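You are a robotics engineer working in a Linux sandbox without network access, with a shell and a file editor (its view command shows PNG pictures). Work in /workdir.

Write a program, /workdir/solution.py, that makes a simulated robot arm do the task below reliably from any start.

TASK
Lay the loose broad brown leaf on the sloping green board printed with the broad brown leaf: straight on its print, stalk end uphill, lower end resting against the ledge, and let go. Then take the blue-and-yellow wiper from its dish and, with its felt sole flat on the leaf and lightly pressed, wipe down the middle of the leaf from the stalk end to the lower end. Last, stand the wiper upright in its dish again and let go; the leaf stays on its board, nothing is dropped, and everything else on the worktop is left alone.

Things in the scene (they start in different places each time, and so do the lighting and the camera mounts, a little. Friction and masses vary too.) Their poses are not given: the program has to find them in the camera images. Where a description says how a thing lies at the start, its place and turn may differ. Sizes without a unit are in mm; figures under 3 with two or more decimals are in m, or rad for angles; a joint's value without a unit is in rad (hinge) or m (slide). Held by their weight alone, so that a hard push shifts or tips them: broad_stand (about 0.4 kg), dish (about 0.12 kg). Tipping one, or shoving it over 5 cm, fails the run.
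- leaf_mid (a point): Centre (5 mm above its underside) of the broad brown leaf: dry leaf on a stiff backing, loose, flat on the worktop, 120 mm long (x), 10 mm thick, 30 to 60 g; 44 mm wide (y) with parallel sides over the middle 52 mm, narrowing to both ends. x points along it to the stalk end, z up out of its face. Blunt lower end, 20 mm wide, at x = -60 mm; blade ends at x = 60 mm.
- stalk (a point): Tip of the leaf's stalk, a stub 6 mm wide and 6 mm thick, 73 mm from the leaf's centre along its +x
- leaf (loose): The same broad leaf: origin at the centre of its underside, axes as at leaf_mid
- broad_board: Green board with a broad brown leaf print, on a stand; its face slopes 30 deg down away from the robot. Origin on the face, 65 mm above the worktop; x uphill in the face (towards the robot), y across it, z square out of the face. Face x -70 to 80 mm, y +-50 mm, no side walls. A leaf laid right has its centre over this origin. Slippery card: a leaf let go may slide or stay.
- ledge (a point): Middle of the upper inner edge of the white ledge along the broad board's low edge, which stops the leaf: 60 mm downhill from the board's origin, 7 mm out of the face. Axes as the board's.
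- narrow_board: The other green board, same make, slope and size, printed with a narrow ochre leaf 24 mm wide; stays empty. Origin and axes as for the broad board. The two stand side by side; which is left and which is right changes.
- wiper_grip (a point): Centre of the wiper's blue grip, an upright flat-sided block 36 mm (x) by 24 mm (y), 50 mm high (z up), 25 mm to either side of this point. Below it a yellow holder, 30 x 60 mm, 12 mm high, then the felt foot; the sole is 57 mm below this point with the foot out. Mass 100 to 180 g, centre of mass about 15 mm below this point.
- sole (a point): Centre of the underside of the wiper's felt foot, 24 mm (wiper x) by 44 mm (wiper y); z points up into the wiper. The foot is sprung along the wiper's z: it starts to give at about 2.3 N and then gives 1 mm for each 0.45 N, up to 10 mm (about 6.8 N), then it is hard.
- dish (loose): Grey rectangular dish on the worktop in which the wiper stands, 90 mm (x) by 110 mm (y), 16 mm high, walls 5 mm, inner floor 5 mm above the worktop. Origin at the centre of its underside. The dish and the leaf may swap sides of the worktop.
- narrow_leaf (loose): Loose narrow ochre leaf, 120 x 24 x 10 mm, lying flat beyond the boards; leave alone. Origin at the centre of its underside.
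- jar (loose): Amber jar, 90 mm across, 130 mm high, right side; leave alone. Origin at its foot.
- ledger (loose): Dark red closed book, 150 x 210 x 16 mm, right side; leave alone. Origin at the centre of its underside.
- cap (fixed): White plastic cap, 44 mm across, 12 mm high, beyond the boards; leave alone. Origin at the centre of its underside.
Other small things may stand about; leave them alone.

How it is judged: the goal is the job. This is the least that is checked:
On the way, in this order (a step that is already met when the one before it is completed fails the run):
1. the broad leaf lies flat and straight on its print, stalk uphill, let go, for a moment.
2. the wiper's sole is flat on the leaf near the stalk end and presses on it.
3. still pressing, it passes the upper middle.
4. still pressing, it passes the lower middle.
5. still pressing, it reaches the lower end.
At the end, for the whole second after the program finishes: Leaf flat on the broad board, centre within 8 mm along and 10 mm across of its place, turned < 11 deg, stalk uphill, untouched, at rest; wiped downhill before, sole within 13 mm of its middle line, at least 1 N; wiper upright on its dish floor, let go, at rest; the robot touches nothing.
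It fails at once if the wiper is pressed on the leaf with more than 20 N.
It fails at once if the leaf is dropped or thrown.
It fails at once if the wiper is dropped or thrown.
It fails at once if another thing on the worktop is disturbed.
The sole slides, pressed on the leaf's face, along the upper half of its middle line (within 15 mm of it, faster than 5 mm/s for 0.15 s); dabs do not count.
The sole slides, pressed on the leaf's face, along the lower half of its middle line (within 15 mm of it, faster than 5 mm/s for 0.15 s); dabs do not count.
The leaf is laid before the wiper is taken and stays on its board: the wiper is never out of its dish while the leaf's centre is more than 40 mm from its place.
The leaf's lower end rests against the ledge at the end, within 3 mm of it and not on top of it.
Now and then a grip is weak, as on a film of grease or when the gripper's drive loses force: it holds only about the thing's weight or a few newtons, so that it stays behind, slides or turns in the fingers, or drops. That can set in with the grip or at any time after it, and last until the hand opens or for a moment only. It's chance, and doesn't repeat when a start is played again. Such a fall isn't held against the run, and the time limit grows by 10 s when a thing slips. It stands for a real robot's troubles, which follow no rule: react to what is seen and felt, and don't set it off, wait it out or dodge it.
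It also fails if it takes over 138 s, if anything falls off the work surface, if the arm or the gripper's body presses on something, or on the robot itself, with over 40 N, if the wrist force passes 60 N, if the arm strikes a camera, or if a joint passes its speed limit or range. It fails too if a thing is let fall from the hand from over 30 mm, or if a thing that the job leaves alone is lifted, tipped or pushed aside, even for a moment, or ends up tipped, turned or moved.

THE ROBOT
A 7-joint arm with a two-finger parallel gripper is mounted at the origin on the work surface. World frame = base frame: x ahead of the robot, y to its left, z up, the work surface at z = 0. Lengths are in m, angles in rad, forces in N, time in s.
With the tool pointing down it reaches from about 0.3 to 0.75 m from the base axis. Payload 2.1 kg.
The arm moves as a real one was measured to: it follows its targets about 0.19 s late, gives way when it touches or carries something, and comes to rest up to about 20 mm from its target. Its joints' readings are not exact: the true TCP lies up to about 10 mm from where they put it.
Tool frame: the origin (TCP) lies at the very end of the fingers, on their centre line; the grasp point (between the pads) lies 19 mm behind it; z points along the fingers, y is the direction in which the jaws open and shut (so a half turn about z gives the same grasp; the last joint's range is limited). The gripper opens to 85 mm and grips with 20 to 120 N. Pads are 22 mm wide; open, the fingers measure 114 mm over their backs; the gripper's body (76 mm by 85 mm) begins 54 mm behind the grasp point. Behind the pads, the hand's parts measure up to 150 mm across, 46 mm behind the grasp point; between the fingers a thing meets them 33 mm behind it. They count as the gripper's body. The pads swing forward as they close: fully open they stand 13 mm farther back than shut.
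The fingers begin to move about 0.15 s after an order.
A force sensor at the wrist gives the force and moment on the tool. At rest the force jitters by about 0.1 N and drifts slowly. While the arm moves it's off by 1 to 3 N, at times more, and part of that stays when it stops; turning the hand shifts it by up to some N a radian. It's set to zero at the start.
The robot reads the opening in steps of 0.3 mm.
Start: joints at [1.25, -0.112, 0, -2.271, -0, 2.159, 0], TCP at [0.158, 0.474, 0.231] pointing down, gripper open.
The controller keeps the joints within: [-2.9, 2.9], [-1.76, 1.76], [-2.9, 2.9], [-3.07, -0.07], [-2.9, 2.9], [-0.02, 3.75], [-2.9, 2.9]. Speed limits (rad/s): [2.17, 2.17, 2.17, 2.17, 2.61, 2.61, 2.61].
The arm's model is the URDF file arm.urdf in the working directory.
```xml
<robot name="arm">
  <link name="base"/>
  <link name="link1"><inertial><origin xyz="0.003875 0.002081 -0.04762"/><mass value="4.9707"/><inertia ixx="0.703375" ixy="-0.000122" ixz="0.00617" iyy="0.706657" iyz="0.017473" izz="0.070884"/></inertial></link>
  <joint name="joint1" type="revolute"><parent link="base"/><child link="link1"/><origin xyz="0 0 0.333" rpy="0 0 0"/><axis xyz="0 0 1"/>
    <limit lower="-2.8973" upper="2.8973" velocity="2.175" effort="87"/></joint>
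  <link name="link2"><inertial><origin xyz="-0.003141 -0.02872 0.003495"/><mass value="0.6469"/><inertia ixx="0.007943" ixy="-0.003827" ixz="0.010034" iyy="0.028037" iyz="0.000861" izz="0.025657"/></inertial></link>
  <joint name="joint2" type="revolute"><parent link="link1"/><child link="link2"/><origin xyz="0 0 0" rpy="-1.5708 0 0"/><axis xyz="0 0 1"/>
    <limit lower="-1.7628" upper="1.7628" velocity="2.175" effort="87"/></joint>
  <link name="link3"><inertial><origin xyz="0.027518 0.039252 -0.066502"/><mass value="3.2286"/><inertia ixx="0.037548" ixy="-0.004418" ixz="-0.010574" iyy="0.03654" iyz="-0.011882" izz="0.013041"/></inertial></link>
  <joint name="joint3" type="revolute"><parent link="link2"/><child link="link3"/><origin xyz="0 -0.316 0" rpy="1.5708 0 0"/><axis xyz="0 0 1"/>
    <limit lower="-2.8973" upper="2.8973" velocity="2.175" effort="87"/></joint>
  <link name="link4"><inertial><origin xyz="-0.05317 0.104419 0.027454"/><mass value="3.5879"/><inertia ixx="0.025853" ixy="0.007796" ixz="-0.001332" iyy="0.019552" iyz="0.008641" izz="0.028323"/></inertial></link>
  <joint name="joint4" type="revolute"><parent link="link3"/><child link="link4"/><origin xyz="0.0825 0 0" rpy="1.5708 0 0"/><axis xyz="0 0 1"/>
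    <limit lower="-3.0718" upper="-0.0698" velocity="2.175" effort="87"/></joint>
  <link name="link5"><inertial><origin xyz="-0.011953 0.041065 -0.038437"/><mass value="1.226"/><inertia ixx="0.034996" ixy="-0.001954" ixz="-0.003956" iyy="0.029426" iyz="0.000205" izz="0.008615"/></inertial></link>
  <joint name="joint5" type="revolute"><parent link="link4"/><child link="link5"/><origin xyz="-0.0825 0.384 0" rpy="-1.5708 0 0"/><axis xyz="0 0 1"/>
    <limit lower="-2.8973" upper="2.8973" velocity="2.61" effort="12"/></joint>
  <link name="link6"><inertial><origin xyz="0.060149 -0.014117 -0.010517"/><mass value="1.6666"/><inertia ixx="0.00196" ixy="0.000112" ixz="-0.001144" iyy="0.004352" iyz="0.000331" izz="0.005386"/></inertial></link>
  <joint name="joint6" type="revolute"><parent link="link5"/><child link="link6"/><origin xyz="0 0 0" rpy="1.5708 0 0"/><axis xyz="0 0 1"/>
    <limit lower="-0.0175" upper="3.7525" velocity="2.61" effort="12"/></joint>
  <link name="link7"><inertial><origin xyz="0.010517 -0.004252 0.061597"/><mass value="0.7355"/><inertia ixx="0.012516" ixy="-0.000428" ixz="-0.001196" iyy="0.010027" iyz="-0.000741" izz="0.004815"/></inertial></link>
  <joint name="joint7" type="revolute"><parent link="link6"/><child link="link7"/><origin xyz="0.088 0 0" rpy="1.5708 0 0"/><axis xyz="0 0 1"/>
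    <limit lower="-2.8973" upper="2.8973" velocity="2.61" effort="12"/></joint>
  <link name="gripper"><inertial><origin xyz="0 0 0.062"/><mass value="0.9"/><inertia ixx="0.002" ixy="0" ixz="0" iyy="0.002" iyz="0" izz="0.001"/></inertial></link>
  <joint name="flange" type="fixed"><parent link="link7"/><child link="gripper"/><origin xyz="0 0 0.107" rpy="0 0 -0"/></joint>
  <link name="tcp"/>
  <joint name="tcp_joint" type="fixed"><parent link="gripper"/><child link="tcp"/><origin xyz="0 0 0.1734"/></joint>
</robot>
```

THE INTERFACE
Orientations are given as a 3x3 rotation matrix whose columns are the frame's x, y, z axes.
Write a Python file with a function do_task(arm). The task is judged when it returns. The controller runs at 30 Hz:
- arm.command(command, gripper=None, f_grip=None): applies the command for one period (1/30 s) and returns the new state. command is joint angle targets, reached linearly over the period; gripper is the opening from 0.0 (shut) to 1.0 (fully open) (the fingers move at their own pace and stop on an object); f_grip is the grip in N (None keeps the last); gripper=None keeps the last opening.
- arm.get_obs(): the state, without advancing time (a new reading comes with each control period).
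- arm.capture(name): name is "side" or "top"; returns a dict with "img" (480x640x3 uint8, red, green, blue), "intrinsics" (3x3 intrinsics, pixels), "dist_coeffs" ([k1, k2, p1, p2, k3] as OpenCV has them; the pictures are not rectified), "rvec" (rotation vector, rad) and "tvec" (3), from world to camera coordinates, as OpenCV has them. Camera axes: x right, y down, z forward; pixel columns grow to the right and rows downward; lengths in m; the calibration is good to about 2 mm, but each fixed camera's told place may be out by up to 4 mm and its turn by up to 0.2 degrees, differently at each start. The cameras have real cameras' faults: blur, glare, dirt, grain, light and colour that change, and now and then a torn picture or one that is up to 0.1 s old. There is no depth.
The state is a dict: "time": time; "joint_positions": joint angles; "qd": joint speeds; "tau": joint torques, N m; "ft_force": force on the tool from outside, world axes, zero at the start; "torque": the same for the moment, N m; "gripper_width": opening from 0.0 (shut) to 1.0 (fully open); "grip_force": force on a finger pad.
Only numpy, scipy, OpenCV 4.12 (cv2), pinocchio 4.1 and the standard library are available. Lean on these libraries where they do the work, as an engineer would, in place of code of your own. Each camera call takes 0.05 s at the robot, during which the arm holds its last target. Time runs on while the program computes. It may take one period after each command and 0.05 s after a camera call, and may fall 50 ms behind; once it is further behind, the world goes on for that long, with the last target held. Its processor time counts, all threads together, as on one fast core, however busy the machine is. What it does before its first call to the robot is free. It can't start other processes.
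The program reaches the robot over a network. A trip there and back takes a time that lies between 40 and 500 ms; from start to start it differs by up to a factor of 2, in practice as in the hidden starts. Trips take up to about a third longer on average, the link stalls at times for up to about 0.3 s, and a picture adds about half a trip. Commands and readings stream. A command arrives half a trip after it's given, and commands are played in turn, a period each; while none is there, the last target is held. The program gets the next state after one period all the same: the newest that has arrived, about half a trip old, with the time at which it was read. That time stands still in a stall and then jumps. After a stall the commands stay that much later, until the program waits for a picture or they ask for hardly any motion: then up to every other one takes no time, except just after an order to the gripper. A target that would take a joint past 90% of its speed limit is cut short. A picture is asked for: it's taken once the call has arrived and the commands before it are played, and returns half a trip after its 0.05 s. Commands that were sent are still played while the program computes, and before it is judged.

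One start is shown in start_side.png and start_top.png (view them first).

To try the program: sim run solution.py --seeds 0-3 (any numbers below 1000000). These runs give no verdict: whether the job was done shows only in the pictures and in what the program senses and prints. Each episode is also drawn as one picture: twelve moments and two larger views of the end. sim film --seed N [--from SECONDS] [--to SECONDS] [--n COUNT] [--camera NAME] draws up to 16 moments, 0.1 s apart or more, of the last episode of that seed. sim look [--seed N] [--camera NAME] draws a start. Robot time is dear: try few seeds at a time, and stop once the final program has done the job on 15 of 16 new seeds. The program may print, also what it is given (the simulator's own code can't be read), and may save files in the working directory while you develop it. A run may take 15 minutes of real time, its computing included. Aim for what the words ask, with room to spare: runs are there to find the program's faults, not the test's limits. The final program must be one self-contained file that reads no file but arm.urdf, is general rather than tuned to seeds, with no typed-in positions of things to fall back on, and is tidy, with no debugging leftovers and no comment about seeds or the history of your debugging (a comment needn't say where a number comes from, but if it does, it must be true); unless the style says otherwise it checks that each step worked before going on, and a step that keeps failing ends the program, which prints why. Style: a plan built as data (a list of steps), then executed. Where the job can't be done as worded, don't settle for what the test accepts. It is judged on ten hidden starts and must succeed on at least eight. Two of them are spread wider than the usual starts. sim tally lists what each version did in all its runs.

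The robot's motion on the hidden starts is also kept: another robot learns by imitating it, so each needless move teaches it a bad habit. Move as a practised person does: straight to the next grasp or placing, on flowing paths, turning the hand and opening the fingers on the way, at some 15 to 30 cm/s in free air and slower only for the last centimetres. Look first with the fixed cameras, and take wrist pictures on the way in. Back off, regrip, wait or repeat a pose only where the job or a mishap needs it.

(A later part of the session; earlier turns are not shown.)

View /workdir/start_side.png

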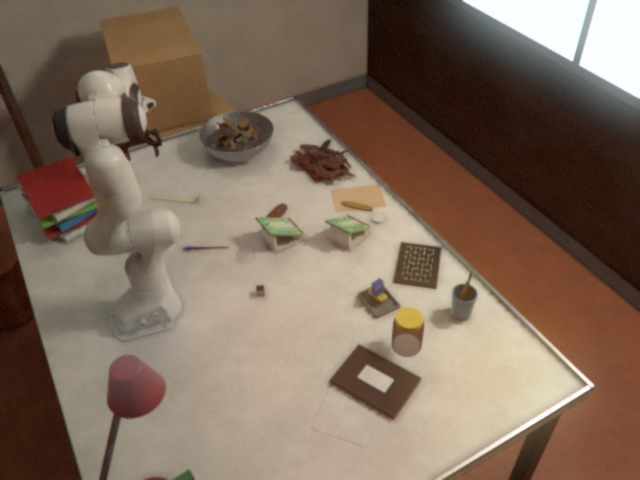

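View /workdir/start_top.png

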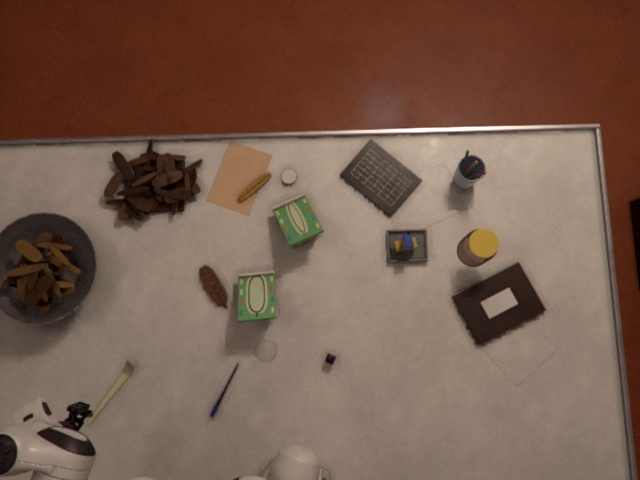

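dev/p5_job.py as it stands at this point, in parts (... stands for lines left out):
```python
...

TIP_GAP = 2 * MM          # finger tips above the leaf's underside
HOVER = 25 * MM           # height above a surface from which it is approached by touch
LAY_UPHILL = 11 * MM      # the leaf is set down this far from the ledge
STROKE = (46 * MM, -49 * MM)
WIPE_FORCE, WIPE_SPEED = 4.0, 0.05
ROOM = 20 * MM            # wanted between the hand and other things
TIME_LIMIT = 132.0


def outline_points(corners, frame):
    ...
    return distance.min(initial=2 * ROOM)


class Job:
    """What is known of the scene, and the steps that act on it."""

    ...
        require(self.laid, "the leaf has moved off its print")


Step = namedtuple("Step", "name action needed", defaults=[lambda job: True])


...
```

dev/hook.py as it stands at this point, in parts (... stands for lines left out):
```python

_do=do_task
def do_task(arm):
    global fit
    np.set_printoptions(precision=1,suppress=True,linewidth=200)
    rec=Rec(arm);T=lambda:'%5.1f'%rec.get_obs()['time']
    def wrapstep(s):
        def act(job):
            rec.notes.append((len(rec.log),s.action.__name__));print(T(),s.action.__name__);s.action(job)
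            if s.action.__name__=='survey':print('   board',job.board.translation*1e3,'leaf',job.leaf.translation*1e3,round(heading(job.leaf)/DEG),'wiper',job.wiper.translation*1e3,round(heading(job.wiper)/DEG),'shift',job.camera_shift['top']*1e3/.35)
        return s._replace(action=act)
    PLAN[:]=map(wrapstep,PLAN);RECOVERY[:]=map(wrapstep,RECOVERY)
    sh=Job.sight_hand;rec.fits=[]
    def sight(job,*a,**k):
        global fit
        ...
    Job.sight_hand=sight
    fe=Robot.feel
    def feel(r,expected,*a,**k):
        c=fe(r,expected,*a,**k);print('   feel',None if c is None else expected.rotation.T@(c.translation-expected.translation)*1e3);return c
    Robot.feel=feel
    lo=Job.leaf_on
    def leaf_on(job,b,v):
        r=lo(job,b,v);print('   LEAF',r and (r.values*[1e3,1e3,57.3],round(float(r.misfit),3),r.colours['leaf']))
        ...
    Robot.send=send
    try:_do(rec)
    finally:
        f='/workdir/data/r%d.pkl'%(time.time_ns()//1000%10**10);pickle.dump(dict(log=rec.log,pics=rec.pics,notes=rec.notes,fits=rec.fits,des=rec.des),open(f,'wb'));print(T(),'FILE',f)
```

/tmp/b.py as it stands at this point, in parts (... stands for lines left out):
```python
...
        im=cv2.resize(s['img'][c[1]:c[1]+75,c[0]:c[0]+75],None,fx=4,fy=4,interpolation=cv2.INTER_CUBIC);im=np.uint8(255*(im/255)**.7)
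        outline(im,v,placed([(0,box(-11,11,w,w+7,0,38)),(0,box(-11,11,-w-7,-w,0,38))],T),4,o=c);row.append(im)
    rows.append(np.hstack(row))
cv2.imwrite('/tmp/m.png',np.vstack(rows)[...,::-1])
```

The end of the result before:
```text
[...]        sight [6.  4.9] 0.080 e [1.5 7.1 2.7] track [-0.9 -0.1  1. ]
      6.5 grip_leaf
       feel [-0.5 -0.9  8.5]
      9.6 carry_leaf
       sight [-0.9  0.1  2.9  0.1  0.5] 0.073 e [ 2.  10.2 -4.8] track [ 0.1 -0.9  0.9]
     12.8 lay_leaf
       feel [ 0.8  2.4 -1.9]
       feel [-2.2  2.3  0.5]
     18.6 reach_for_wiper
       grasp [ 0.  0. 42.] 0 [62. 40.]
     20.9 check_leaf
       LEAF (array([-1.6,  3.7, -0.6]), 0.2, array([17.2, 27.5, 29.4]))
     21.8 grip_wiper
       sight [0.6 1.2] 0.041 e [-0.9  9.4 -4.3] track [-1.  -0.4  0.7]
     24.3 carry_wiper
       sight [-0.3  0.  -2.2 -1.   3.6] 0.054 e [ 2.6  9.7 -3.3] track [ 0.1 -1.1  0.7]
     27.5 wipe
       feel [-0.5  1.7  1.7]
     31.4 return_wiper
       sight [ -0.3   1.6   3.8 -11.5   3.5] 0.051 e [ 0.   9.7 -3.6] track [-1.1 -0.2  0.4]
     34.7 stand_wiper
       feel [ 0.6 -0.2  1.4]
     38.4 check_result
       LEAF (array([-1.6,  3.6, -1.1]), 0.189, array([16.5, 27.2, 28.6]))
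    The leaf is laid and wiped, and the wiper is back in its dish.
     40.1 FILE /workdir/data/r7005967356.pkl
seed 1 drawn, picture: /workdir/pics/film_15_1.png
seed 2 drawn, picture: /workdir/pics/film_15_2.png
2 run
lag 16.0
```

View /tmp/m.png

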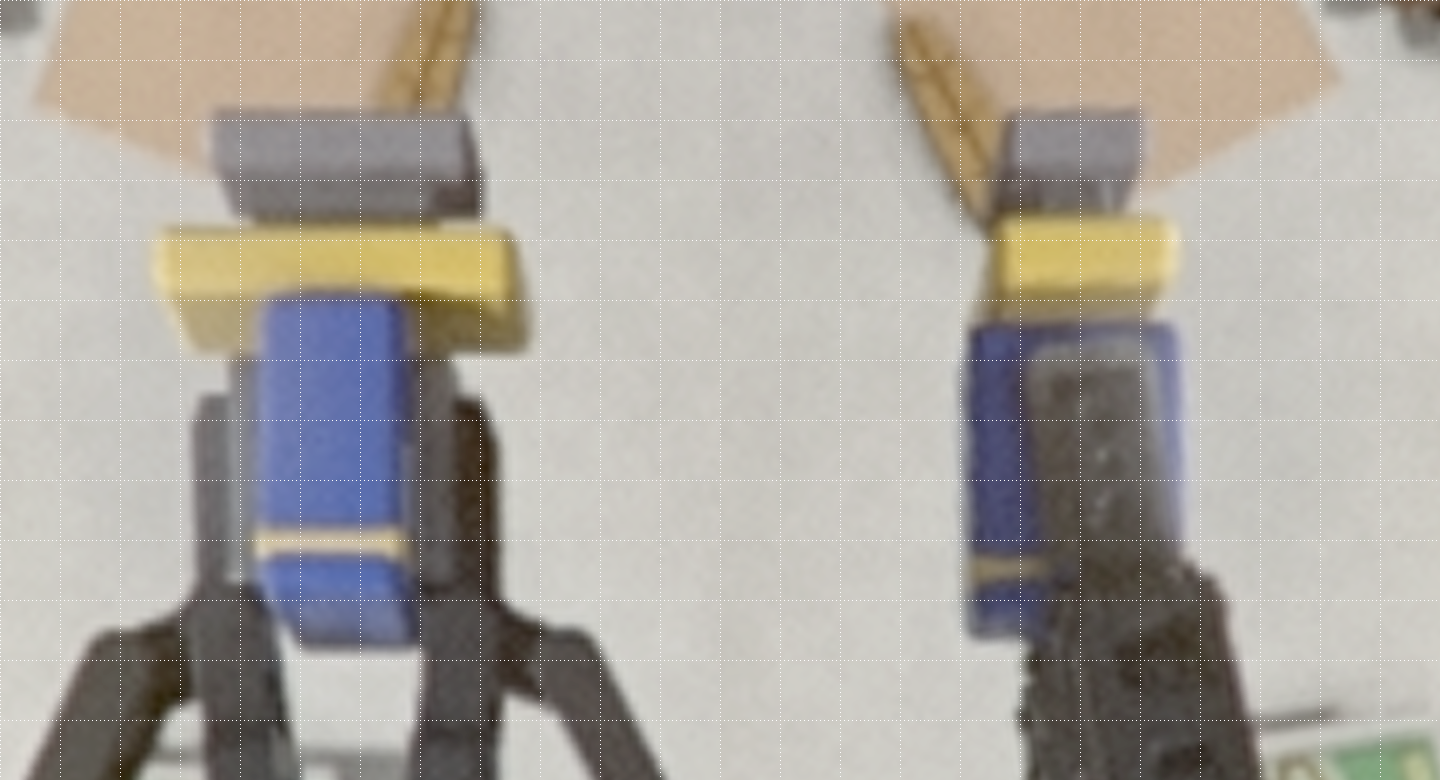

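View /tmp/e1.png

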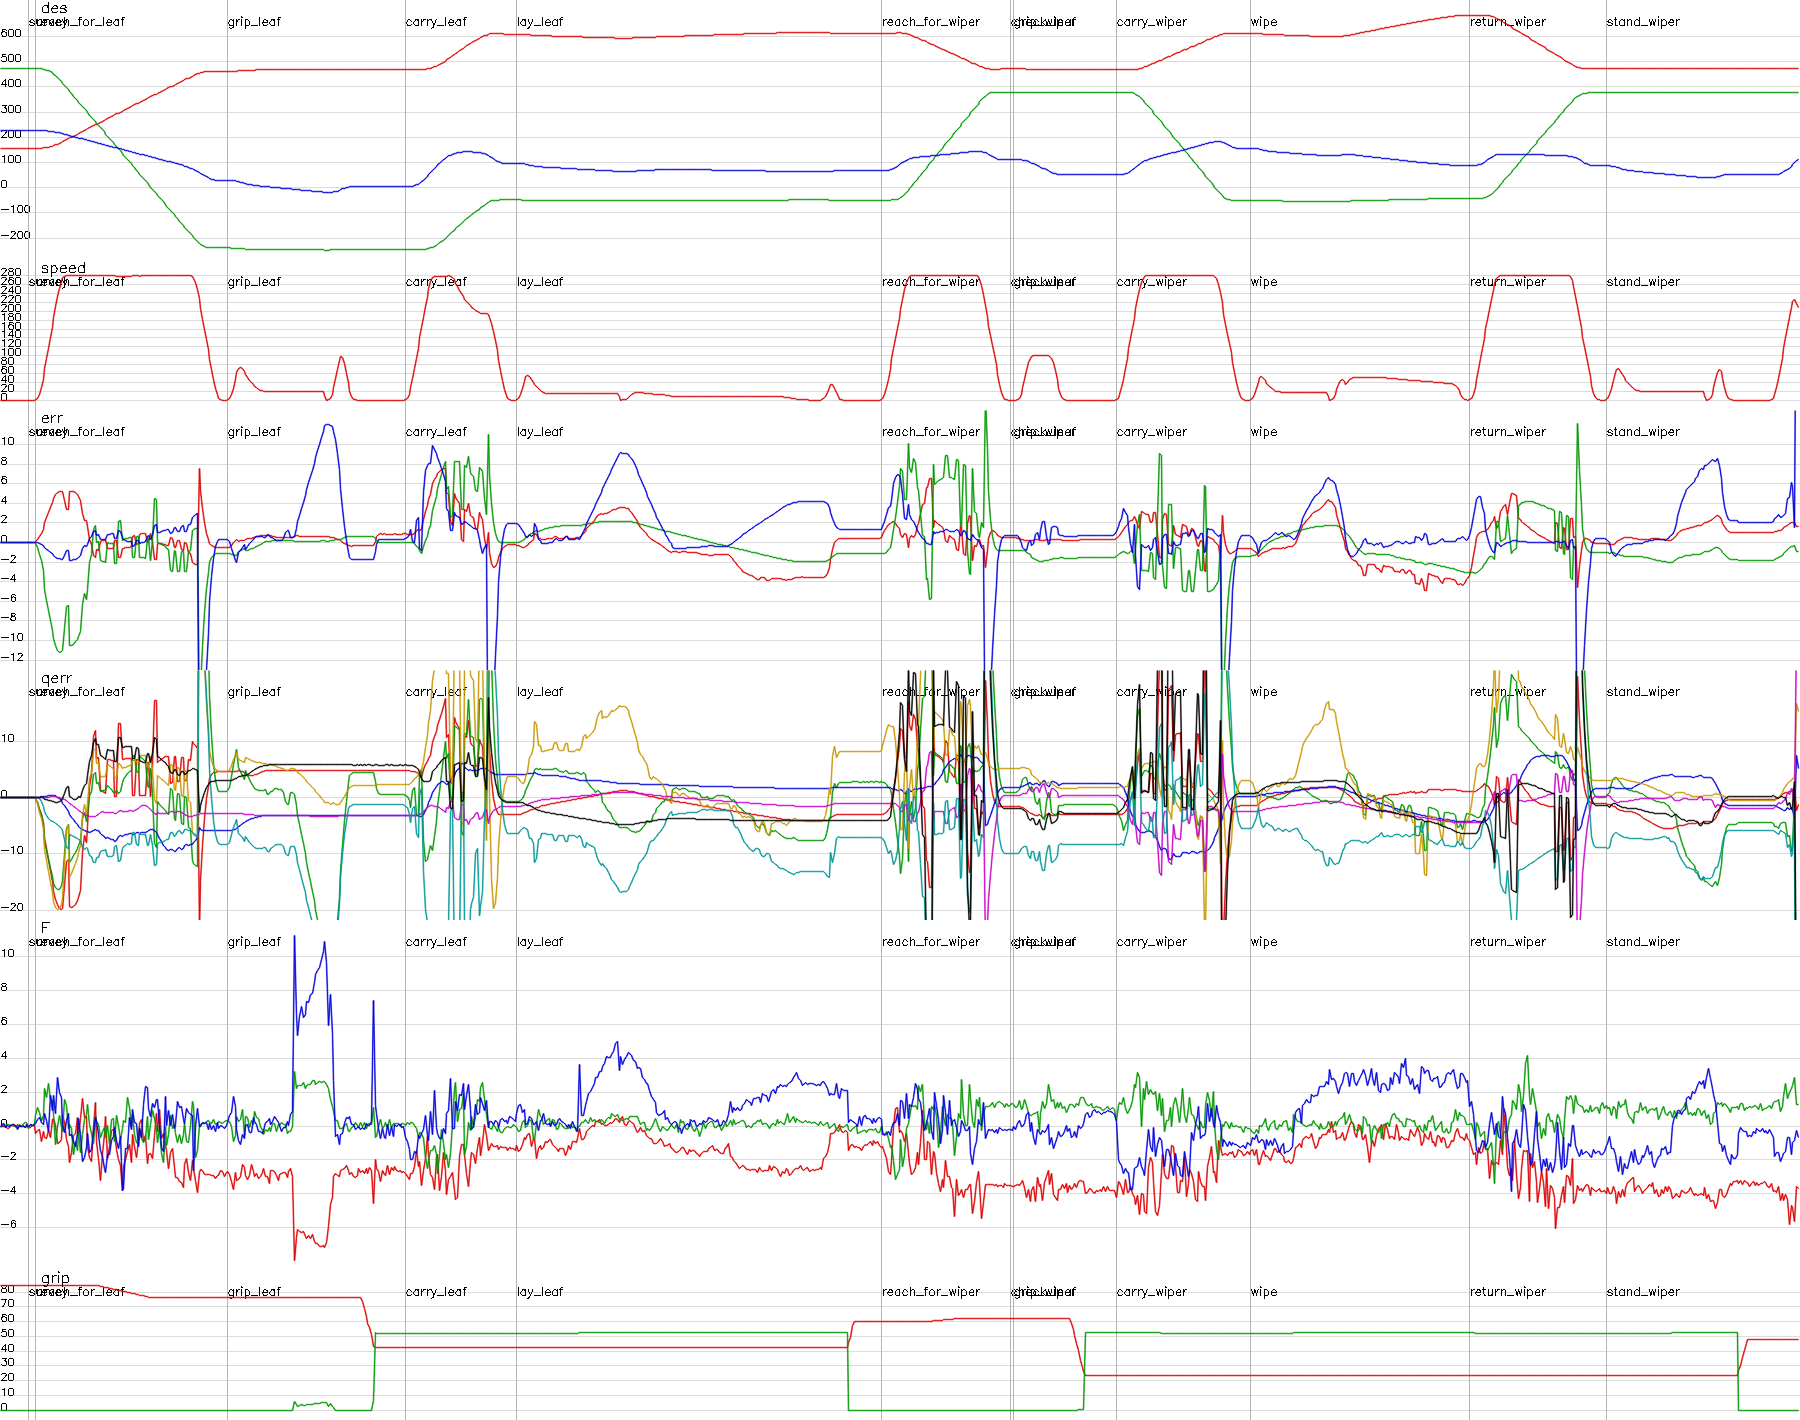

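```bash
cd /workdir; python3 - <<'E'
p='dev/p2_shapes.py';s=open(p).read()
s=s.replace('''WIPER = [("felt", box(-12, 12, -22, 22, 0, 20)),
''','''WIPER = [("felt", box(-12, 12, -22, 22, 0, 10)), ("felt", box(-4, 4, -14, 14, 10, 20)),
''').replace('''def board_model(''','''def corners_of(model):
    return np.vstack([corners for _, corners in model])


def board_model(''')
open(p,'w').write(s)

p='dev/p3_vision.py';s=open(p).read()
s=s.replace("np.vstack([corners for _, corners in model])","corners_of(model)")
a=s.index("def standing(");b=s.index("PLACE_SPREAD =")
s=s[:a]+'''def standing(model, surface, under=()):
    """A draw() for (x, y, yaw) of a thing that rests on a surface."""
    def draw(values):
        frame = surface * pose([values[0], values[1], 0], values[2])
        return frame, [*under, *placed(model, frame)]
    return draw


'''+s[b:]
a=s.index("def fit_leaf(");b=s.index("def find_loose_leaf")
s=s[:a]+'''def fit_leaf(views, start, surface=WORKTOP, under=()):
    """Fit the leaf both ways round and keep the better."""
    draw = standing(LEAF, surface, under)
    starts = [np.array(start), np.add(start, [0, 0, np.pi])]
    patches = [Patch(view, draw(starts[0])[1] + draw(starts[1])[1], brightness=0.8, margin=3) for view in views]
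    return min((fit(patches, draw, s, PLACE_SPREAD) for s in starts), key=lambda found: found.misfit)


def find_leaf_on(board, top, either_way):
    """The fit of the leaf on a board, in the board's axes, or None if nothing brown lies there."""
    spots = MM * np.array(list(product(range(-70, 96, 3), range(-66, 67, 3), [10])), float)
    columns, rows = np.round(top.project(apply(board, spots))).astype(int).T
    brightness, red, _ = cv2.blur(top.image, (3, 3))[rows, columns].T
    visible = top.hidden[rows, columns] == 0
    brown = spots[visible & (red > 4) & (brightness < 160), :2]
    if len(brown) < 0.08 * visible.sum() + 20:
        return None
    under = placed(BROAD_BOARD[:2] + BROAD_BOARD[-2:], board)
    draw, patches = standing(LEAF, board, under), [Patch(top, under, margin=3)]
    yaws = np.arange(-4, 4) * np.pi / 8
    start = best_of(patches, draw, [(*at, yaw) for at in (np.median(brown, axis=0), (0, 0)) for yaw in yaws])
    found = fit(patches, draw, start, PLACE_SPREAD)
    if found.colours["leaf"][1] < 2 or np.any(np.abs(found.values[:2]) > [80 * MM, 50 * MM]):
        return None
    return fit_leaf([top], found.values, board, under) if either_way else found


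'''+s[b:]
s=s.replace('''    return min(fits, key=lambda found: found.misfit)


def blue''','''    found = min(fits, key=lambda found: found.misfit)
    require(found.misfit < 0.3, "the broad leaf was not found")
    return found


def blue''')
a=s.index("def find_wiper(");b=s.index("def find_jar")
s=s[:a]+'''def find_blue_grip(top, height):
    """Where (x, y) there is something blue beside something yellow."""
    blue, yellow = blue_and_yellow(top)
    beside_yellow = cv2.dilate(cv2.blur(yellow, (3, 3)), np.ones((21, 21))).clip(0, 15)
    return top.search(blue * beside_yellow, height, WIPER[-1][1], np.arange(6) * np.pi / 6, 1)[0][:2]


def fit_standing_wiper(views, near):
    draw = standing(WIPER, pose([0, 0, DISH_FLOOR]))
    guesses = [(*near, yaw) for yaw in np.pi + np.arange(-6, 6) * np.pi / 12]
    patches = [Patch(view, draw(guesses[0])[1] + draw(guesses[6])[1], brightness=0.12, margin=3) for view in views]
    first = fit(patches, draw, best_of(patches, draw, guesses), PLACE_SPREAD)
    guesses = [(*first.values[:2], yaw) for _, _, yaw in guesses]
    return fit(patches, draw, best_of(patches, draw, guesses), PLACE_SPREAD)


'''+s[b:]
open(p,'w').write(s)

p='dev/p5_job.py';s=open(p).read()
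a=s.index("class Job:");b=s.index("Step = namedtuple")
s=s[:a]+'''def shortfall(room):
    """The cost of having little room."""
    return 0.04 * max(0, 16 - room / MM) ** 2


Sighting = namedtuple("Sighting", "grasp along out turned")


class Job:
    """What is known of the scene, and the steps that act on it."""

    def __init__(self, arm):
        self.robot = Robot(arm)
        self.camera_shift = {}
        self.earlier_side = None
        self.board = self.other_board = self.jar = self.leaf = self.wiper = None
        self.home = None          # where the wiper stood in its dish
        self.held = None          # the Thing in the hand
        self.grasp = None         # the hand's pose in the frame of the thing it holds or reaches for
        self.located = False      # whether the leaf and the wiper are where they were last seen or put
        self.laid = self.wiped = False

    # Looking

    def look(self, camera, at=None):
        """A view without the pixels of the arm and of whatever stands in front of the point `at`."""
        self.robot.hold(2 * DT)
        view = self.robot.capture(camera)
        view.move_camera(self.camera_shift.get(camera, np.zeros(3)))
        view.hide(self.robot.links())
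        if at is not None:
            self.hide_foreground(view, at)
        return view

    def hide_foreground(self, view, at):
        towards = (view.eye - at)[:2] / np.linalg.norm((view.eye - at)[:2])
        view.hide(points for points in self.fixtures() if (points.mean(0) - at)[:2] @ towards > 60 * MM)

    def look_past_hand(self, camera, at=None):
        view = self.look(camera, at)
        view.hide(corners for _, corners in placed(sum(hand_model(self.robot.width), []), self.robot.measured))
        return view

    def agree_cameras(self, top, side, boards, leaf):
        """Move both cameras so that they put things in the same place; the top one is trusted more."""
        again = [fit_board(side, model, board.values) for model, board in zip((BROAD_BOARD, NARROW_BOARD), boards)]
        draw = standing(LEAF[1:], WORKTOP)
        start = leaf.values + again[0].values - boards[0].values
        again.append(fit([Patch(side, draw(start)[1])], draw, start, PLACE_SPREAD))
        gap = np.median([b.pose.translation - a.pose.translation for a, b in zip([*boards, leaf], again)], axis=0)
        require(np.linalg.norm(gap) < 30 * MM, "the two cameras disagree")
        self.camera_shift = {"top": 0.35 * gap, "side": -0.65 * gap}
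        top.move_camera(self.camera_shift["top"])
        side.move_camera(self.camera_shift["side"])

    def see_leaf_on_board(self, top, either_way=False):
        """Update the leaf's pose if it lies on its board, and whether it is laid right."""
        if self.board_in_view(top):
            found = find_leaf_on(self.board, top, either_way)
            self.laid = found is not None and np.all(np.abs(wrap(found.values)) < LAID_WITHIN)
            self.leaf = found and found.pose

    def board_in_view(self, view):
        return view.hidden[view.silhouette(apply(self.board, LEAF[1][1])) > 0].mean() < 0.6

    def survey(self):
        top, side = self.look_past_hand("top"), self.look_past_hand("side")
        if self.board is None:
            boards = find_boards(top)
            self.agree_cameras(top, side, boards, find_loose_leaf(top))
            self.board, self.other_board = (shifted(b.pose, self.camera_shift["top"]) for b in boards)
            self.jar = find_jar(top)
        else:
            self.see_leaf_on_board(top, either_way=not self.laid)
            astray = find_leaf_on(self.other_board, top, either_way=True)
            self.leaf = self.leaf or (astray and astray.pose)
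        arm_only = side.hidden.copy()
        if self.leaf is None:
            leaf = find_loose_leaf(top)
            self.hide_foreground(side, leaf.pose.translation)
            self.leaf = fit_leaf([top, side], leaf.values).pose
        near = find_blue_grip(top, 80 * MM)
        side.hidden = arm_only
        self.hide_foreground(side, np.r_[near, 0])
        wiper = fit_standing_wiper([top, side], near)
        require(wiper.misfit < 0.35, "the wiper was not found standing in its dish")
        self.wiper = wiper.pose
        self.home = self.home or self.wiper
        self.earlier_side, self.located = side, True

    def sight_hand(self, under=()):
        """Find the hand in a side picture and correct the robot's idea of where it is.

        Returns how a held thing sits in the fingers; as it was grasped, if the picture is unclear.
        """
        robot = self.robot
        view = self.look("side", robot.target.translation)
        self.require_held()
        hand = robot.measured
        across = null_space([view.eye - hand.translation]).T
        *fingers, body = hand_model(robot.width)
        far, near = fingers if apply(hand.inverse(), view.eye)[1] > 0 else fingers[::-1]

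        def draw(values):
            frame = shifted(hand, values[:2] @ across)
            if not self.held:
                return None, [*under, *placed(far + near + body, frame)]
            pinch = pose([0, 0, self.held.pinch])
            inside = self.grasp.inverse() * pinch * pose([values[2], 0, -values[3]], pitch=values[4]) * pinch.inverse()
            thing = [(colour.split()[0], corners) for colour, corners in placed(self.held.model, inside)]
            return inside.inverse(), [*under, *placed(far + thing + near + body, frame)]

        spread = [8 * MM, 8 * MM] + ([6 * MM, 4 * MM, 0.1] if self.held else [])
        values = np.zeros(len(spread))
        patches = [Patch(view, draw(values)[1][len(under):], brightness=0.6, margin=8, earlier=self.earlier_side)]
        shifts = product(np.linspace(-12, 12, 5) * MM, repeat=2)
        values = best_of(patches, draw, [np.r_[shift, values[2:]] for shift in shifts])
        if self.held:
            slips = product(np.array([0, -10, 10, 20]) * MM, np.linspace(-45, 45, 7) * DEG)
            values = best_of(patches, draw, [np.r_[values[:3], slip] for slip in slips])
        found = fit(patches, draw, values, spread)
        if found.misfit > 0.3 or np.linalg.norm(found.values[:2]) > 25 * MM:
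            return Sighting(self.grasp, 0, 0, 0)
        robot.learn(across, found.values[:2], 1.5 * MM)
        return Sighting(found.pose, *found.values[2:]) if self.held else None

    def follow_slip(self, seen):
        """Take over how the held thing was seen to sit. True if it has turned in the fingers."""
        turned = abs(seen.turned) > 8 * DEG
        if turned or abs(seen.out) > 7 * MM:
            self.grasp = seen.grasp
        else:
            self.grasp = pose([-seen.along, 0, 0]) * self.grasp
        return turned

    # Moving about

    def fixtures(self):
        ring = [(45 * np.cos(a), 45 * np.sin(a), 130) for a in np.arange(12) * np.pi / 6]
        return [board_points(self.board), board_points(self.other_board), outline_points(ring, self.jar)]

    def obstacles(self, thing):
        """Points on what is to be kept clear of while handling a thing."""
        grip = outline_points([(-18, -12, 82), (18, -12, 82), (18, 12, 82), (-18, 12, 82)], self.wiper)
        return np.vstack(self.fixtures() + ([] if thing is THE_WIPER else [grip]))

    def lost(self):
        return self.held is not None and self.robot.width < self.held.width - 8 * MM

    def require_held(self):
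        if self.lost():
            name, self.held, self.located, self.robot.load = self.held.name, None, False, 0.0
            raise StepFailed(f"the {name} slipped out of the fingers")

    def travel(self, goal, leave=55 * MM, arrive=40 * MM, opening=None):
        """Go to a pose in one arc that leaves and arrives steeply, as low as leaves room."""
        robot, start = self.robot, self.robot.target
        distance = np.linalg.norm(goal.translation - start.translation)
        last = robot.posture(goal)
        require(last is not None, "the place is out of reach")
        model = sum(hand_model(max(robot.width, opening or 0)), [])
        if self.held:
            model += placed(self.held.model, self.grasp.inverse())
        obstacles = self.obstacles(self.held)
        out = start.translation + min(leave, distance) * (UP + start.rotation[:, 2]) / 2
        into = goal.translation + min(arrive, distance) * (UP + goal.rotation[:, 2]) / 2
        ends = [clearance(model, frame, obstacles) for frame in (start, goal)]
        for height in np.arange(0.09, 0.31, 0.02):
            middle = [np.r_[point[:2], max(point[2], height)] for point in np.linspace(out, into, 6)[[1, 4]]]
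            points = [start.translation, (start.translation + out) / 2, out, *middle, into, goal.translation]
            control = np.c_[points, [0, 0, 0, 0.15, 0.9, 1, 1]]
            curve = BSpline([0, 0, 0, 0, 0.25, 0.5, 0.75, 1, 1, 1, 1], control, 3)(np.linspace(0, 1, 81))
            points, guides = curve[:, :3].copy(), robot.q + curve[:, 3:] * (last - robot.q)
            frames = [pin.SE3(robot.hand(q).rotation, point) for q, point in zip(guides, points)]
            wanted = np.min([np.minimum(ROOM, end - 3 * MM + 0.15 * np.linalg.norm(points - at, axis=1))
                             for end, at in zip(ends, points[[0, -1]])], axis=0)
            if all(clearance(model, frame, obstacles) >= room for frame, room in zip(frames[::2], wanted[::2])):
                break
        path = [robot.solve(frame, guide, np.full(7, 25), 0.03) for frame, guide in zip(frames[1:], guides[1:])]
        require(all(q is not None for q in path), "the way there is out of reach")
        robot.follow(path, until=self.lost, opening=opening)
        self.require_held()
        robot.allow_drift(distance)

    def choose_grasp(self, thing, frame, options, destination):
        """Of the (cost, grasp, opening) options, take the best for room and reach; returns its opening."""
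        obstacles = self.obstacles(thing)
        models = {opening: sum(hand_model(opening), []) for _, _, opening in options}
        strains, rated = {}, []
        for cost, grasp, opening in options:
            lean = round(pitch_of(grasp), 3)
            if lean not in strains:
                postures = [self.robot.posture(place * grasp) for place in (frame, destination)]
                strains[lean] = max(np.inf if q is None else max(0, q[3] - STRETCHED_ELBOW) for q in postures)
            room = min(clearance(models[opening], shifted(frame * grasp, lift * UP), obstacles)
                       for lift in (-2 * MM, 20 * MM, 40 * MM))
            cost += 8 * strains[lean] + shortfall(room) + shortfall((opening - thing.width) / 2)
            rated.append((cost, grasp, opening))
        cost, self.grasp, opening = min(rated, key=lambda option: option[0])
        require(np.isfinite(cost), f"the {thing.name} is out of reach")
        return opening

    def close_on(self, thing, frame):
        robot = self.robot
        robot.opening = 0.0
        robot.hold(2.0, until=lambda: robot.width < thing.width - 8 * MM
                   or robot.width < thing.width + 3 * MM and robot.state["grip_force"] > 1)
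        require(abs(robot.width - thing.width) < 8 * MM, f"the fingers did not close on the {thing.name}")
        self.held, self.located, robot.load = thing, True, thing.mass
        self.earlier_side.paint_out(apply(frame, corners_of(thing.model)))

    def let_go(self, opening):
        robot, width = self.robot, self.held.width
        robot.opening, robot.push, robot.load, self.held = opening, np.zeros(3), 0.0, None
        require(robot.hold(2.0, until=lambda: robot.width > width + 2 * MM), "the fingers did not open")

    def clear_view(self):
        """Draw the empty hand back to where the cameras see past it."""
        robot = self.robot
        robot.push = np.zeros(3)
        if robot.width > 10 * MM:
            robot.opening = max(robot.opening, min(robot.width + 10 * MM, FULL_OPENING))
        azimuth = np.copysign(0.8, robot.target.translation[1])
        self.travel(pose([0.34 * np.cos(azimuth), 0.34 * np.sin(azimuth), 0.24], np.pi + azimuth),
                    leave=80 * MM, arrive=0, opening=70 * MM)

    # The leaf

    def reach_for_leaf(self):
        def grasp(along, lean):
            lowest_corner = 11 * MM * abs(np.sin(lean)) - tip_setback(THE_LEAF.width) * np.cos(lean)
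            return pose([along - THE_LEAF.pinch * np.sin(lean), 0, TIP_GAP + lowest_corner], pitch=lean)

        options = [(abs(along) / (8 * MM) + abs(lean) / (5 * DEG), grasp(along, lean), opening)
                   for along, lean, opening in product(np.array([0, -9, 9]) * MM, np.array([0, 8, -8, 16, -16]) * DEG,
                                                       np.array([76, 68, 60]) * MM)]
        opening = self.choose_grasp(THE_LEAF, self.leaf, options, self.board * pose([0, 0, HOVER]))
        self.travel(self.leaf * pose([0, 0, HOVER]) * self.grasp, leave=0, opening=opening)
        self.sight_hand()

    def grip_leaf(self):
        """Touch the surface beside the leaf, rise by as much as the pads will swing down, and close."""
        robot, normal = self.robot, self.leaf.rotation[:, 2]
        self.located = False
        hand = self.leaf * self.grasp
        swing = (tip_setback(robot.opening) - tip_setback(THE_LEAF.width)) * hand.rotation[:, 2]
        expected = shifted(hand, -swing - TIP_GAP * normal)
        height = robot.feel(expected, normal, slow_from=14 * MM, beyond=18 * MM, threshold=2.5, speed=0.022)
        require(height is not None, "the fingers did not reach the surface beside the leaf")
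        robot.follow(robot.line(shifted(hand, height * normal)))
        self.close_on(THE_LEAF, self.leaf)
        robot.learn(normal[None], [-height], 1 * MM)

    def carry_leaf(self):
        self.travel(self.board * pose([LAY_UPHILL, 0, HOVER]) * self.grasp)
        self.follow_slip(self.sight_hand())

    def lay_leaf(self):
        """Set the leaf down a little uphill, slide it against the ledge and let go."""
        robot, (uphill, _, normal) = self.robot, self.board.rotation.T
        expected = self.board * pose([LAY_UPHILL, 0, 0]) * self.grasp
        height = robot.feel(expected, normal, slow_from=5 * MM, beyond=16 * MM, threshold=1.8, speed=0.018)
        self.require_held()
        require(height is not None, "the leaf did not meet the board")
        at_ledge = self.board * pose([0, 0, height]) * self.grasp
        robot.push = -2.0 * normal
        robot.follow(robot.line(shifted(at_ledge, LAY_UPHILL * uphill / 2)), 0.05)
        robot.follow(robot.line(shifted(at_ledge, -7 * MM * uphill)), 0.025, until=lambda: robot.force @ uphill > 3)
        self.let_go(THE_LEAF.width + 16 * MM)
        self.leaf, self.laid = self.board, True

    def check_leaf(self):
        self.see_leaf_on_board(self.look_past_hand("top"))
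        self.located = self.leaf is not None
        require(self.laid, "the leaf does not lie straight on its print")

    # The wiper

    def reach_for_wiper(self):
        options = [(abs(lean) / (15 * DEG) + rise / (5 * MM),
                    pose([0, 0, THE_WIPER.pinch + rise], pitch=lean) * pose([0, 0, -PAD_SETBACK]), opening)
                   for lean, rise, opening in product(np.array([0, 8, 16, 24, -8]) * DEG, (0, 8 * MM),
                                                      np.array([56, 48, 42]) * MM)]
        stroke_end = self.board * pose([STROKE[1], 0, LEAF_THICKNESS + HOVER])
        opening = self.choose_grasp(THE_WIPER, self.wiper, options, stroke_end)
        self.travel(self.wiper * pose([0, 0, 55 * MM]) * self.grasp, opening=opening)

    def grip_wiper(self):
        robot = self.robot
        self.sight_hand()
        self.located = False
        blocked = robot.follow(robot.line(self.wiper * self.grasp), 0.1, until=lambda: robot.force[2] > 6)
        require(not blocked, "the fingers met something on the way down to the wiper")
        self.close_on(THE_WIPER, self.wiper)

    def carry_wiper(self):
        self.travel(self.stroke_pose(STROKE[0], HOVER + 5 * MM), leave=70 * MM)
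        turned = self.follow_slip(self.sight_hand(under=placed(LEAF, self.leaf)))
        require(not turned, "the wiper has turned in the fingers")

    def stroke_pose(self, along, height):
        """The hand's pose with the sole over the leaf's middle line."""
        across = apply(self.board.inverse(), apply(self.leaf, np.array([along, 0, 0])))[1]
        return self.board * pose([along, across, LEAF_THICKNESS + height]) * self.grasp

    def wipe(self):
        robot, normal = self.robot, self.board.rotation[:, 2]
        height = robot.feel(self.stroke_pose(STROKE[0], 0), normal,
                            slow_from=7 * MM, beyond=18 * MM, threshold=1.8, speed=0.02)
        self.require_held()
        require(height is not None, "the sole did not meet the leaf")
        first, last = (self.stroke_pose(along, height - FOOT_GIVE) for along in STROKE)
        robot.push = -WIPE_FORCE * normal
        pressures = []

        def sunk():
            return (first.translation - robot.measured.translation) @ normal > 9 * MM

        def press():
            pressures.append(robot.force @ normal)
            push = -robot.push @ normal + 1.2 * DT * (WIPE_FORCE - pressures[-1])
            robot.push = -np.clip(push, 0, 9) * normal
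            return self.lost() or sunk()

        stopped = robot.follow(robot.line(first, last), WIPE_SPEED, until=press)
        robot.push = np.zeros(3)
        self.require_held()
        require(not stopped, "the wiper gave way in the fingers")
        require(np.percentile(pressures, 15) > 1.5, "the sole did not keep pressing")
        self.wiped = True

    def return_wiper(self):
        """Bring the wiper over its dish, upright. One that has turned may not have wiped flat."""
        self.travel(self.home * pose([0, 0, HOVER + 10 * MM]) * self.grasp)
        for _ in range(3):
            if not self.follow_slip(self.sight_hand()):
                break
            self.wiped = False
            self.robot.follow(self.robot.line(self.home * pose([0, 0, HOVER]) * self.grasp), 0.1)

    def stand_wiper(self):
        robot, expected = self.robot, self.home * self.grasp
        height = robot.feel(expected, UP, slow_from=7 * MM, beyond=20 * MM, threshold=1.8, speed=0.022)
        self.require_held()
        if height is not None:
            robot.follow(robot.line(shifted(expected, height * UP)))
        self.let_go(48 * MM)
        self.wiper = self.home
        robot.follow(robot.line(shifted(robot.target, 90 * MM * UP)))

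    def check_wiper(self):
        home = self.home.translation
        found = fit_standing_wiper([self.look_past_hand("side", home)], home[:2])
        self.located = found.misfit < 0.35 and np.linalg.norm(found.pose.translation - home) < 20 * MM
        require(self.located, "the wiper is not seen upright in its dish")

    def check_wiped(self):
        require(self.wiped, "the wiper may have turned in the fingers while it wiped")


'''+s[b:]
a=s.index("Step = namedtuple")
s=s[:a]+'''# ---------------------------------------------------------------------------------------------
# The plan
# ---------------------------------------------------------------------------------------------

Step = namedtuple("Step", "name action needed", defaults=[lambda job: True])


def things_unlocated(job):
    return not job.located


def leaf_to_fetch(job):
    return not job.laid and job.held is None


def leaf_in_hand(job):
    return job.held is THE_LEAF


def leaf_to_wipe(job):
    return not job.wiped


def wiper_in_hand(job):
    return job.held is THE_WIPER


PUT_WIPER_BACK = [
    Step("carry the wiper to its dish", Job.return_wiper, wiper_in_hand),
    Step("stand the wiper in its dish", Job.stand_wiper, wiper_in_hand),
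]
PLAN = [
    Step("find the things", Job.survey, things_unlocated),
    Step("reach for the leaf", Job.reach_for_leaf, leaf_to_fetch),
    Step("grip the leaf", Job.grip_leaf, leaf_to_fetch),
    Step("carry the leaf to its board", Job.carry_leaf, leaf_in_hand),
    Step("lay the leaf against the ledge", Job.lay_leaf, leaf_in_hand),
    Step("reach for the wiper", Job.reach_for_wiper, leaf_to_wipe),
    Step("confirm that the leaf is laid", Job.check_leaf, leaf_to_wipe),
    Step("grip the wiper", Job.grip_wiper, leaf_to_wipe),
    Step("carry the wiper to the leaf", Job.carry_wiper, leaf_to_wipe),
    Step("wipe the leaf", Job.wipe, leaf_to_wipe),
    *PUT_WIPER_BACK,
    Step("confirm that the wiper stands", Job.check_wiper),
    Step("confirm the wipe", Job.check_wiped),
    Step("confirm that the leaf is still laid", Job.check_leaf),
]
# After a failed step these are run, and then whatever of the plan is still needed.
RECOVERY = [
    *PUT_WIPER_BACK,
    Step("clear the cameras' view", Job.clear_view, lambda job: not job.located and job.wiper is not None),
]
MAX_TRIES = 4


'''+s[s.index("def do_task"):]
s=s.replace('''LAY_UPHILL = 11 * MM ''','''LAY_UPHILL = 10 * MM ''').replace('''STROKE = (46 * MM, -49 * MM)
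WIPE_FORCE, WIPE_SPEED = 4.0, 0.05
''','''LAID_WITHIN = np.array([6 * MM, 7 * MM, 7 * DEG])
STROKE = (46 * MM, -50 * MM)
WIPE_FORCE, WIPE_SPEED = 4.0, 0.055
FOOT_GIVE = 3 * MM        # of the sprung foot under that force
''').replace("TIME_LIMIT = 132.0\n","STRETCHED_ELBOW = -1.2\n")
open(p,'w').write(s)

p='dev/p4_robot.py';s=open(p).read()
a=s.index("    def feel(")
s=s[:a]+'''    def feel(self, expected, normal, slow_from, beyond, threshold, speed):
        """Move against a surface's normal, through the pose where contact is expected, until it is felt.

        Returns how far above that pose the contact was, or None if there was none.
        """
        def height(hand):
            return (hand.translation - expected.translation) @ normal

        def touching():
            return self.force @ normal > threshold * (1 if height(self.measured) < slow_from + 5 * MM else 2)

        path = self.line(shifted(expected, slow_from * normal), shifted(expected, -beyond * normal))
        speeds = np.interp([height(self.hand(q)) for q in path], [slow_from, slow_from + 12 * MM], [speed, 0.08])
        if self.follow(path, speeds, touching) or self.hold(0.8, touching):
            return height(self.measured)
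        return None


'''
open(p,'w').write(s)

p='dev/hook.py';s=open(p).read()
s=s.replace("None if c is None else expected.rotation.T@(c.translation-expected.translation)*1e3","c and round(c*1e3,1),expected.rotation.T@(r.measured.translation-expected.translation)*1e3")
a=s.index("    lo=Job.leaf_on");b=s.index("    cg=")
s=s[:a]+'''    global find_leaf_on,fit_standing_wiper
    lo=find_leaf_on
    def find_leaf_on(b,v,*a,**k):
        r=lo(b,v,*a,**k);print('   LEAF',r and (r.values*[1e3,1e3,57.3],round(float(r.misfit),3),r.colours['leaf']))
        if r:rec.fits.append((max(i for i,p in enumerate(rec.pics) if p[1]=='top'),[v.project(c) for _,c in placed(LEAF,r.pose)+placed(BROAD_BOARD[1:2],b)]))
        return r
    fw=fit_standing_wiper
    def fit_standing_wiper(vs,*a):
        r=fw(vs,*a);print('   WIPER',r.values*[1e3,1e3,57.3],round(float(r.misfit),3));rec.fits.append((len(rec.pics)-1,[vs[-1].project(c) for _,c in placed(WIPER,r.pose)]));return r
'''+s[b:]
s=s.replace("print(T(),s.action.__name__);","print(T(),s.action.__name__,end=' ');")
s=s.replace("rec.fits=[]","rec.fits=[];rec.sights=[]").replace("        f0=fit\n","        f0=fit;import copy;st=dict(pic=len(rec.pics),errors=job.robot.errors.copy(),grasp=job.grasp.homogeneous,held=job.held and job.held.name,under=k.get('under',()),earlier=job.earlier_side.image.astype(np.float16),shift=job.camera_shift,fix=[x.homogeneous for x in(job.board,job.other_board,job.jar)]);rec.sights.append(st)\n").replace("fits=rec.fits,","fits=rec.fits,sights=rec.sights,")
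open(p,'w').write(s)
E
cat > dev/fits.py <<'E'
import pickle,sys,cv2,numpy as np
rows=[]
for s in sys.argv[1:]:
    d=pickle.load(open(f'/workdir/data/run{s}.pkl','rb'));row=[]
    for k,parts in d['fits']:
        c=np.clip(np.vstack(parts[-14:]).mean(0).astype(int)-[30,26],0,400+np.array([180,20]));im=d['pics'][k][2]['img'][c[1]:c[1]+60,c[0]:c[0]+60]
        im=cv2.resize(np.uint8(255*(im/255)**.7),None,fx=3,fy=3,interpolation=cv2.INTER_CUBIC);raw=im.copy()
        for p in (parts if len(parts)<13 else [p for p in parts[:-12]]+parts[-12:]):cv2.polylines(im,[np.int32(cv2.convexHull(np.float32((p-c+.5)*3-.5))*16)],True,(255,255,0),1,cv2.LINE_AA,4)
        row.append(np.vstack([raw,im]))
    while len(row)%10:row.append(row[0]*0)
    rows+=[np.hstack(row[i:i+10]) for i in range(0,len(row),10)]
cv2.imwrite('/tmp/m.png',np.vstack(rows)[...,::-1])
E
sh dev/go.sh 3-6
```

```text
seed 3: ran (34.01 s, 0.87 s of it while the program computed)
  peaks (forces smoothed over 0.04 s; joint_speed as a share of its limit): {'wrist_N': 9.33, 'joint_speed': 0.57}
  printed:
      0.0 survey    WIPER [ 486.  -311.8  138.4] 0.097
       board [ 563.1 -141.6   65. ] leaf [550.9 211.6   0. ] -71 wiper [ 486.  -311.8    5. ] 138 shift [-0.9 -7.1  0. ]
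      1.6 reach_for_leaf    grasp [ 0.   0.  -0.1] 0 76.0
       sight [ 2.1 -7. ] 0.098 e [-5.6 -0.7 -4.2] track [ 0.7 -2.5  0.7]
      4.8 grip_leaf    feel 1.0 [1.2 0.5 1. ]
      7.8 carry_leaf    sight [ 2.1  1.9 -2.9  2.8  0.2] 0.091 e [-3.6  4.  -3.8] track [-0.7 -0.5  1.4]
     10.7 lay_leaf    feel -0.3 [-1.3 -1.6 -0.3]
     14.3 reach_for_wiper    grasp [-5.2  0.  42.7] 16 56.0
     16.1 check_leaf    LEAF (array([-1.2,  3.4, -0.1]), 0.174, array([24. , 33.8, 33.9]))
     16.8 grip_wiper    sight [1.7 1.4] 0.076 e [-2.7  6.2 -4.6] track [ 0.3 -0.4  0.1]
     19.1 carry_wiper    sight [ 0.2 -0.6 -0.2  0.7 -2.9] 0.068 e [-3.5  5.  -4.2] track [-0.6  0.6  0.2]
     21.5 wipe    feel 1.2 [-2.1 -1.6  0.6]
     25.2 return_wiper    sight [ 0.1 -3.4  0.9 -6.1  0.1] 0.081 e [-4.8  5.4 -5.3] track [-0.3 -0.1 -0.4]
     27.8 stand_wiper    feel -1.1 [-0.1 -0.2 -1.2]
     31.3 check_wiper    WIPER [ 485.9 -310.7  141.8] 0.189
     31.9 check_wiped  31.9 check_leaf    LEAF (array([ 0.2,  3.5, -0.2]), 0.17, array([23.9, 33.6, 33.8]))
    The leaf is laid and wiped, and the wiper is back in its dish.
     32.5 FILE /workdir/data/r7201751299.pkl
seed 4: ran (33.37 s, 0.88 s of it while the program computed)
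  peaks (forces smoothed over 0.04 s; joint_speed as a share of its limit): {'wrist_N': 7.7, 'joint_speed': 0.56}
  printed:
      0.0 survey    WIPER [568.3 225.1 218.8] 0.096
       board [532.   48.2  65. ] leaf [ 479.9 -374.4    0. ] 67 wiper [568.3 225.1   5. ] -141 shift [-2.8  2.6  0. ]
      1.5 reach_for_leaf    grasp [ 0.   0.  -0.1] 0 76.0
       sight [ 6.5 -4.5] 0.166 e [-6.2  4.4 -1.8] track [-0.8  0.1  0.7]
      6.2 grip_leaf    feel 3.6 [-0.8  0.2  3.6]
      8.9 carry_leaf    sight [ 1.4 -1.5  1.5 -0.5 -0.3] 0.115 e [-7.7  4.7 -4.7] track [-0.2 -1.   1.1]
     12.1 lay_leaf    feel -0.7 [-0.3  3.1 -0.7]
     15.4 reach_for_wiper    grasp [-2.6  0.  42.2] 8 56.0
     16.9 check_leaf    LEAF (array([-2.1,  1.3, -0.4]), 0.137, array([13.8, 31.3, 30.6]))
     17.5 grip_wiper    sight [1.7 2.8] 0.076 e [-7.7  6.  -4.8] track [-0.3  0.   0.7]
     19.6 carry_wiper    sight [-1.2 -0.3 -3.9 -0.9 -0.7] 0.100 e [-6.5  5.5 -4.8] track [-0.3 -1.2  0.5]
     21.8 wipe    feel 1.4 [-1.6  2.9  1.2]
     25.4 return_wiper    sight [-0.4 -0.6  2.3 -0.1  3.5] 0.103 e [-7.6  5.3 -5.2] track [ 0.2 -0.8  0.3]
     27.6 stand_wiper    feel -0.5 [ 1.   2.1 -0.3]
     30.9 check_wiper    WIPER [570.1 226.4 212.8] 0.19
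     31.4 check_wiped  31.4 check_leaf    LEAF (array([-1.2,  1.3, -0.2]), 0.133, array([13.2, 31.5, 31. ]))
    The leaf is laid and wiped, and the wiper is back in its dish.
     31.9 FILE /workdir/data/r7202133411.pkl
seed 5: ran (30.31 s, 0.85 s of it while the program computed)
  peaks (forces smoothed over 0.04 s; joint_speed as a share of its limit): {'wrist_N': 8.61, 'joint_speed': 0.67}
  printed:
      0.0 survey    WIPER [ 603.6 -332.8  182. ] 0.064
       board [ 512.7 -180.3   65. ] leaf [468.  352.1   0. ] -27 wiper [ 603.6 -332.8    5. ] -178 shift [-0.1  3.   0. ]
      1.3 reach_for_leaf    grasp [ 0.   0.  -0.1] 0 76.0
       sight [13.5 14.1] 0.060 e [ 0.3 15.4 11. ] track [ 1.2 -2.2  0.7]
      3.9 grip_leaf    feel 16.5 [ 0.2  0.7 16.5]
      6.3 carry_leaf    sight [ -0.6 -17.9   1.2   6.4  -6. ] 0.084 e [  4.3  13.7 -10.9] track [-0.2 -0.1  1.1]
      9.7 lay_leaf    feel 1.7 [-0.4  0.9  1.7]
     12.8 reach_for_wiper    grasp [-2.6  0.  42.2] 8 56.0
     14.3 check_leaf  14.8 grip_wiper    sight [-1.  -2.6] 0.080 e [ 3.7 11.8 -7.9] track [-0.8 -0.8  1. ]
     16.8 carry_wiper    sight [-0.4 -1.2 -4.1  0.8  1.8] 0.062 e [  2.9  12.3 -10.7] track [0.4 1.  1. ]
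     19.0 wipe    feel 1.5 [-1.4 -1.8  1.3]
     22.5 return_wiper    sight [-0.5 -1.3 -4.   2.2 -2.8] 0.067 e [ 3.1 10.9 -8.6] track [-0.4 -1.1  1.2]
     24.6 stand_wiper    feel -0.1 [ 0.6  0.8 -0. ]
     27.9 check_wiper    WIPER [ 599.7 -333.2  180.4] 0.1
     28.3 check_wiped  28.3 check_leaf The leaf is laid and wiped, and the wiper is back in its dish.
     28.9 FILE /workdir/data/r7193333831.pkl
seed 6: ran (37.07 s, 0.87 s of it while the program computed)
  peaks (forces smoothed over 0.04 s; joint_speed as a share of its limit): {'wrist_N': 13.26, 'joint_speed': 0.54}
  printed:
      0.0 survey    WIPER [453.  279.1 160.6] 0.097
       board [421.8 126.3  65. ] leaf [ 477.1 -235.2    0. ] 133 wiper [453.  279.1   5. ] 161 shift [3.8 3.6 0. ]
      1.9 reach_for_leaf    grasp [ 0.   0.  -0.1] 0 76.0
       sight [ 5. -0.] 0.090 e [-2.2  4.4  0.3] track [-0.4 -0.9  0.6]
      6.2 grip_leaf    feel 4.5 [-0.4 -0.2  4.5]
      9.4 carry_leaf    sight [-0.  -4.4 -0.2 -0.4 -1.9] 0.062 e [-5.4  3.8 -4.8] track [ 0.2 -0.9  0.8]
     12.4 lay_leaf    feel -2.4 [-0.4  3.  -2.4]
     16.3 reach_for_wiper    grasp [ 0.  0. 42.] 0 56.0
     17.7 check_leaf    LEAF (array([ 0.1,  2.4, -1.5]), 0.149, array([12.4, 25.4, 25.7]))
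     18.7 grip_wiper    sight [-0.1  5.3] 0.089 e [-4.   5.6 -4.3] track [-1.   0.8  0.6]
     21.4 carry_wiper    sight [-0.2  0.2  0.   1.1 -5.6] 0.087 e [-3.   5.2 -4.2] track [ 0.5 -2.1  0.9]
     23.8 wipe    feel 2.5 [-0.5  2.7  2.5]
     27.5 return_wiper    sight [-1.   1.8 -0.4  8.8 -1.1] 0.053 e [-3.   5.8 -4. ] track [-0.4 -0.2  0.5]
     29.9 stand_wiper    feel -6.9 [-0.4  0.4 -6.9]
     33.9 check_wiper    WIPER [456.5 277.6 160.1] 0.11
     34.7 check_wiped  34.7 check_leaf    LEAF (array([ 0.8,  2.1, -1.7]), 0.15, array([12.2, 24. , 23.8]))
    The leaf is laid and wiped, and the wiper is back in its dish.
     35.5 FILE /workdir/data/r7202668657.pkl
seed 3 drawn, picture: /workdir/pics/film_19_3.png
seed 4 drawn, picture: /workdir/pics/film_19_4.png
seed 5 drawn, picture: /workdir/pics/film_19_5.png
seed 6 drawn, picture: /workdir/pics/film_19_6.png
4 run
```

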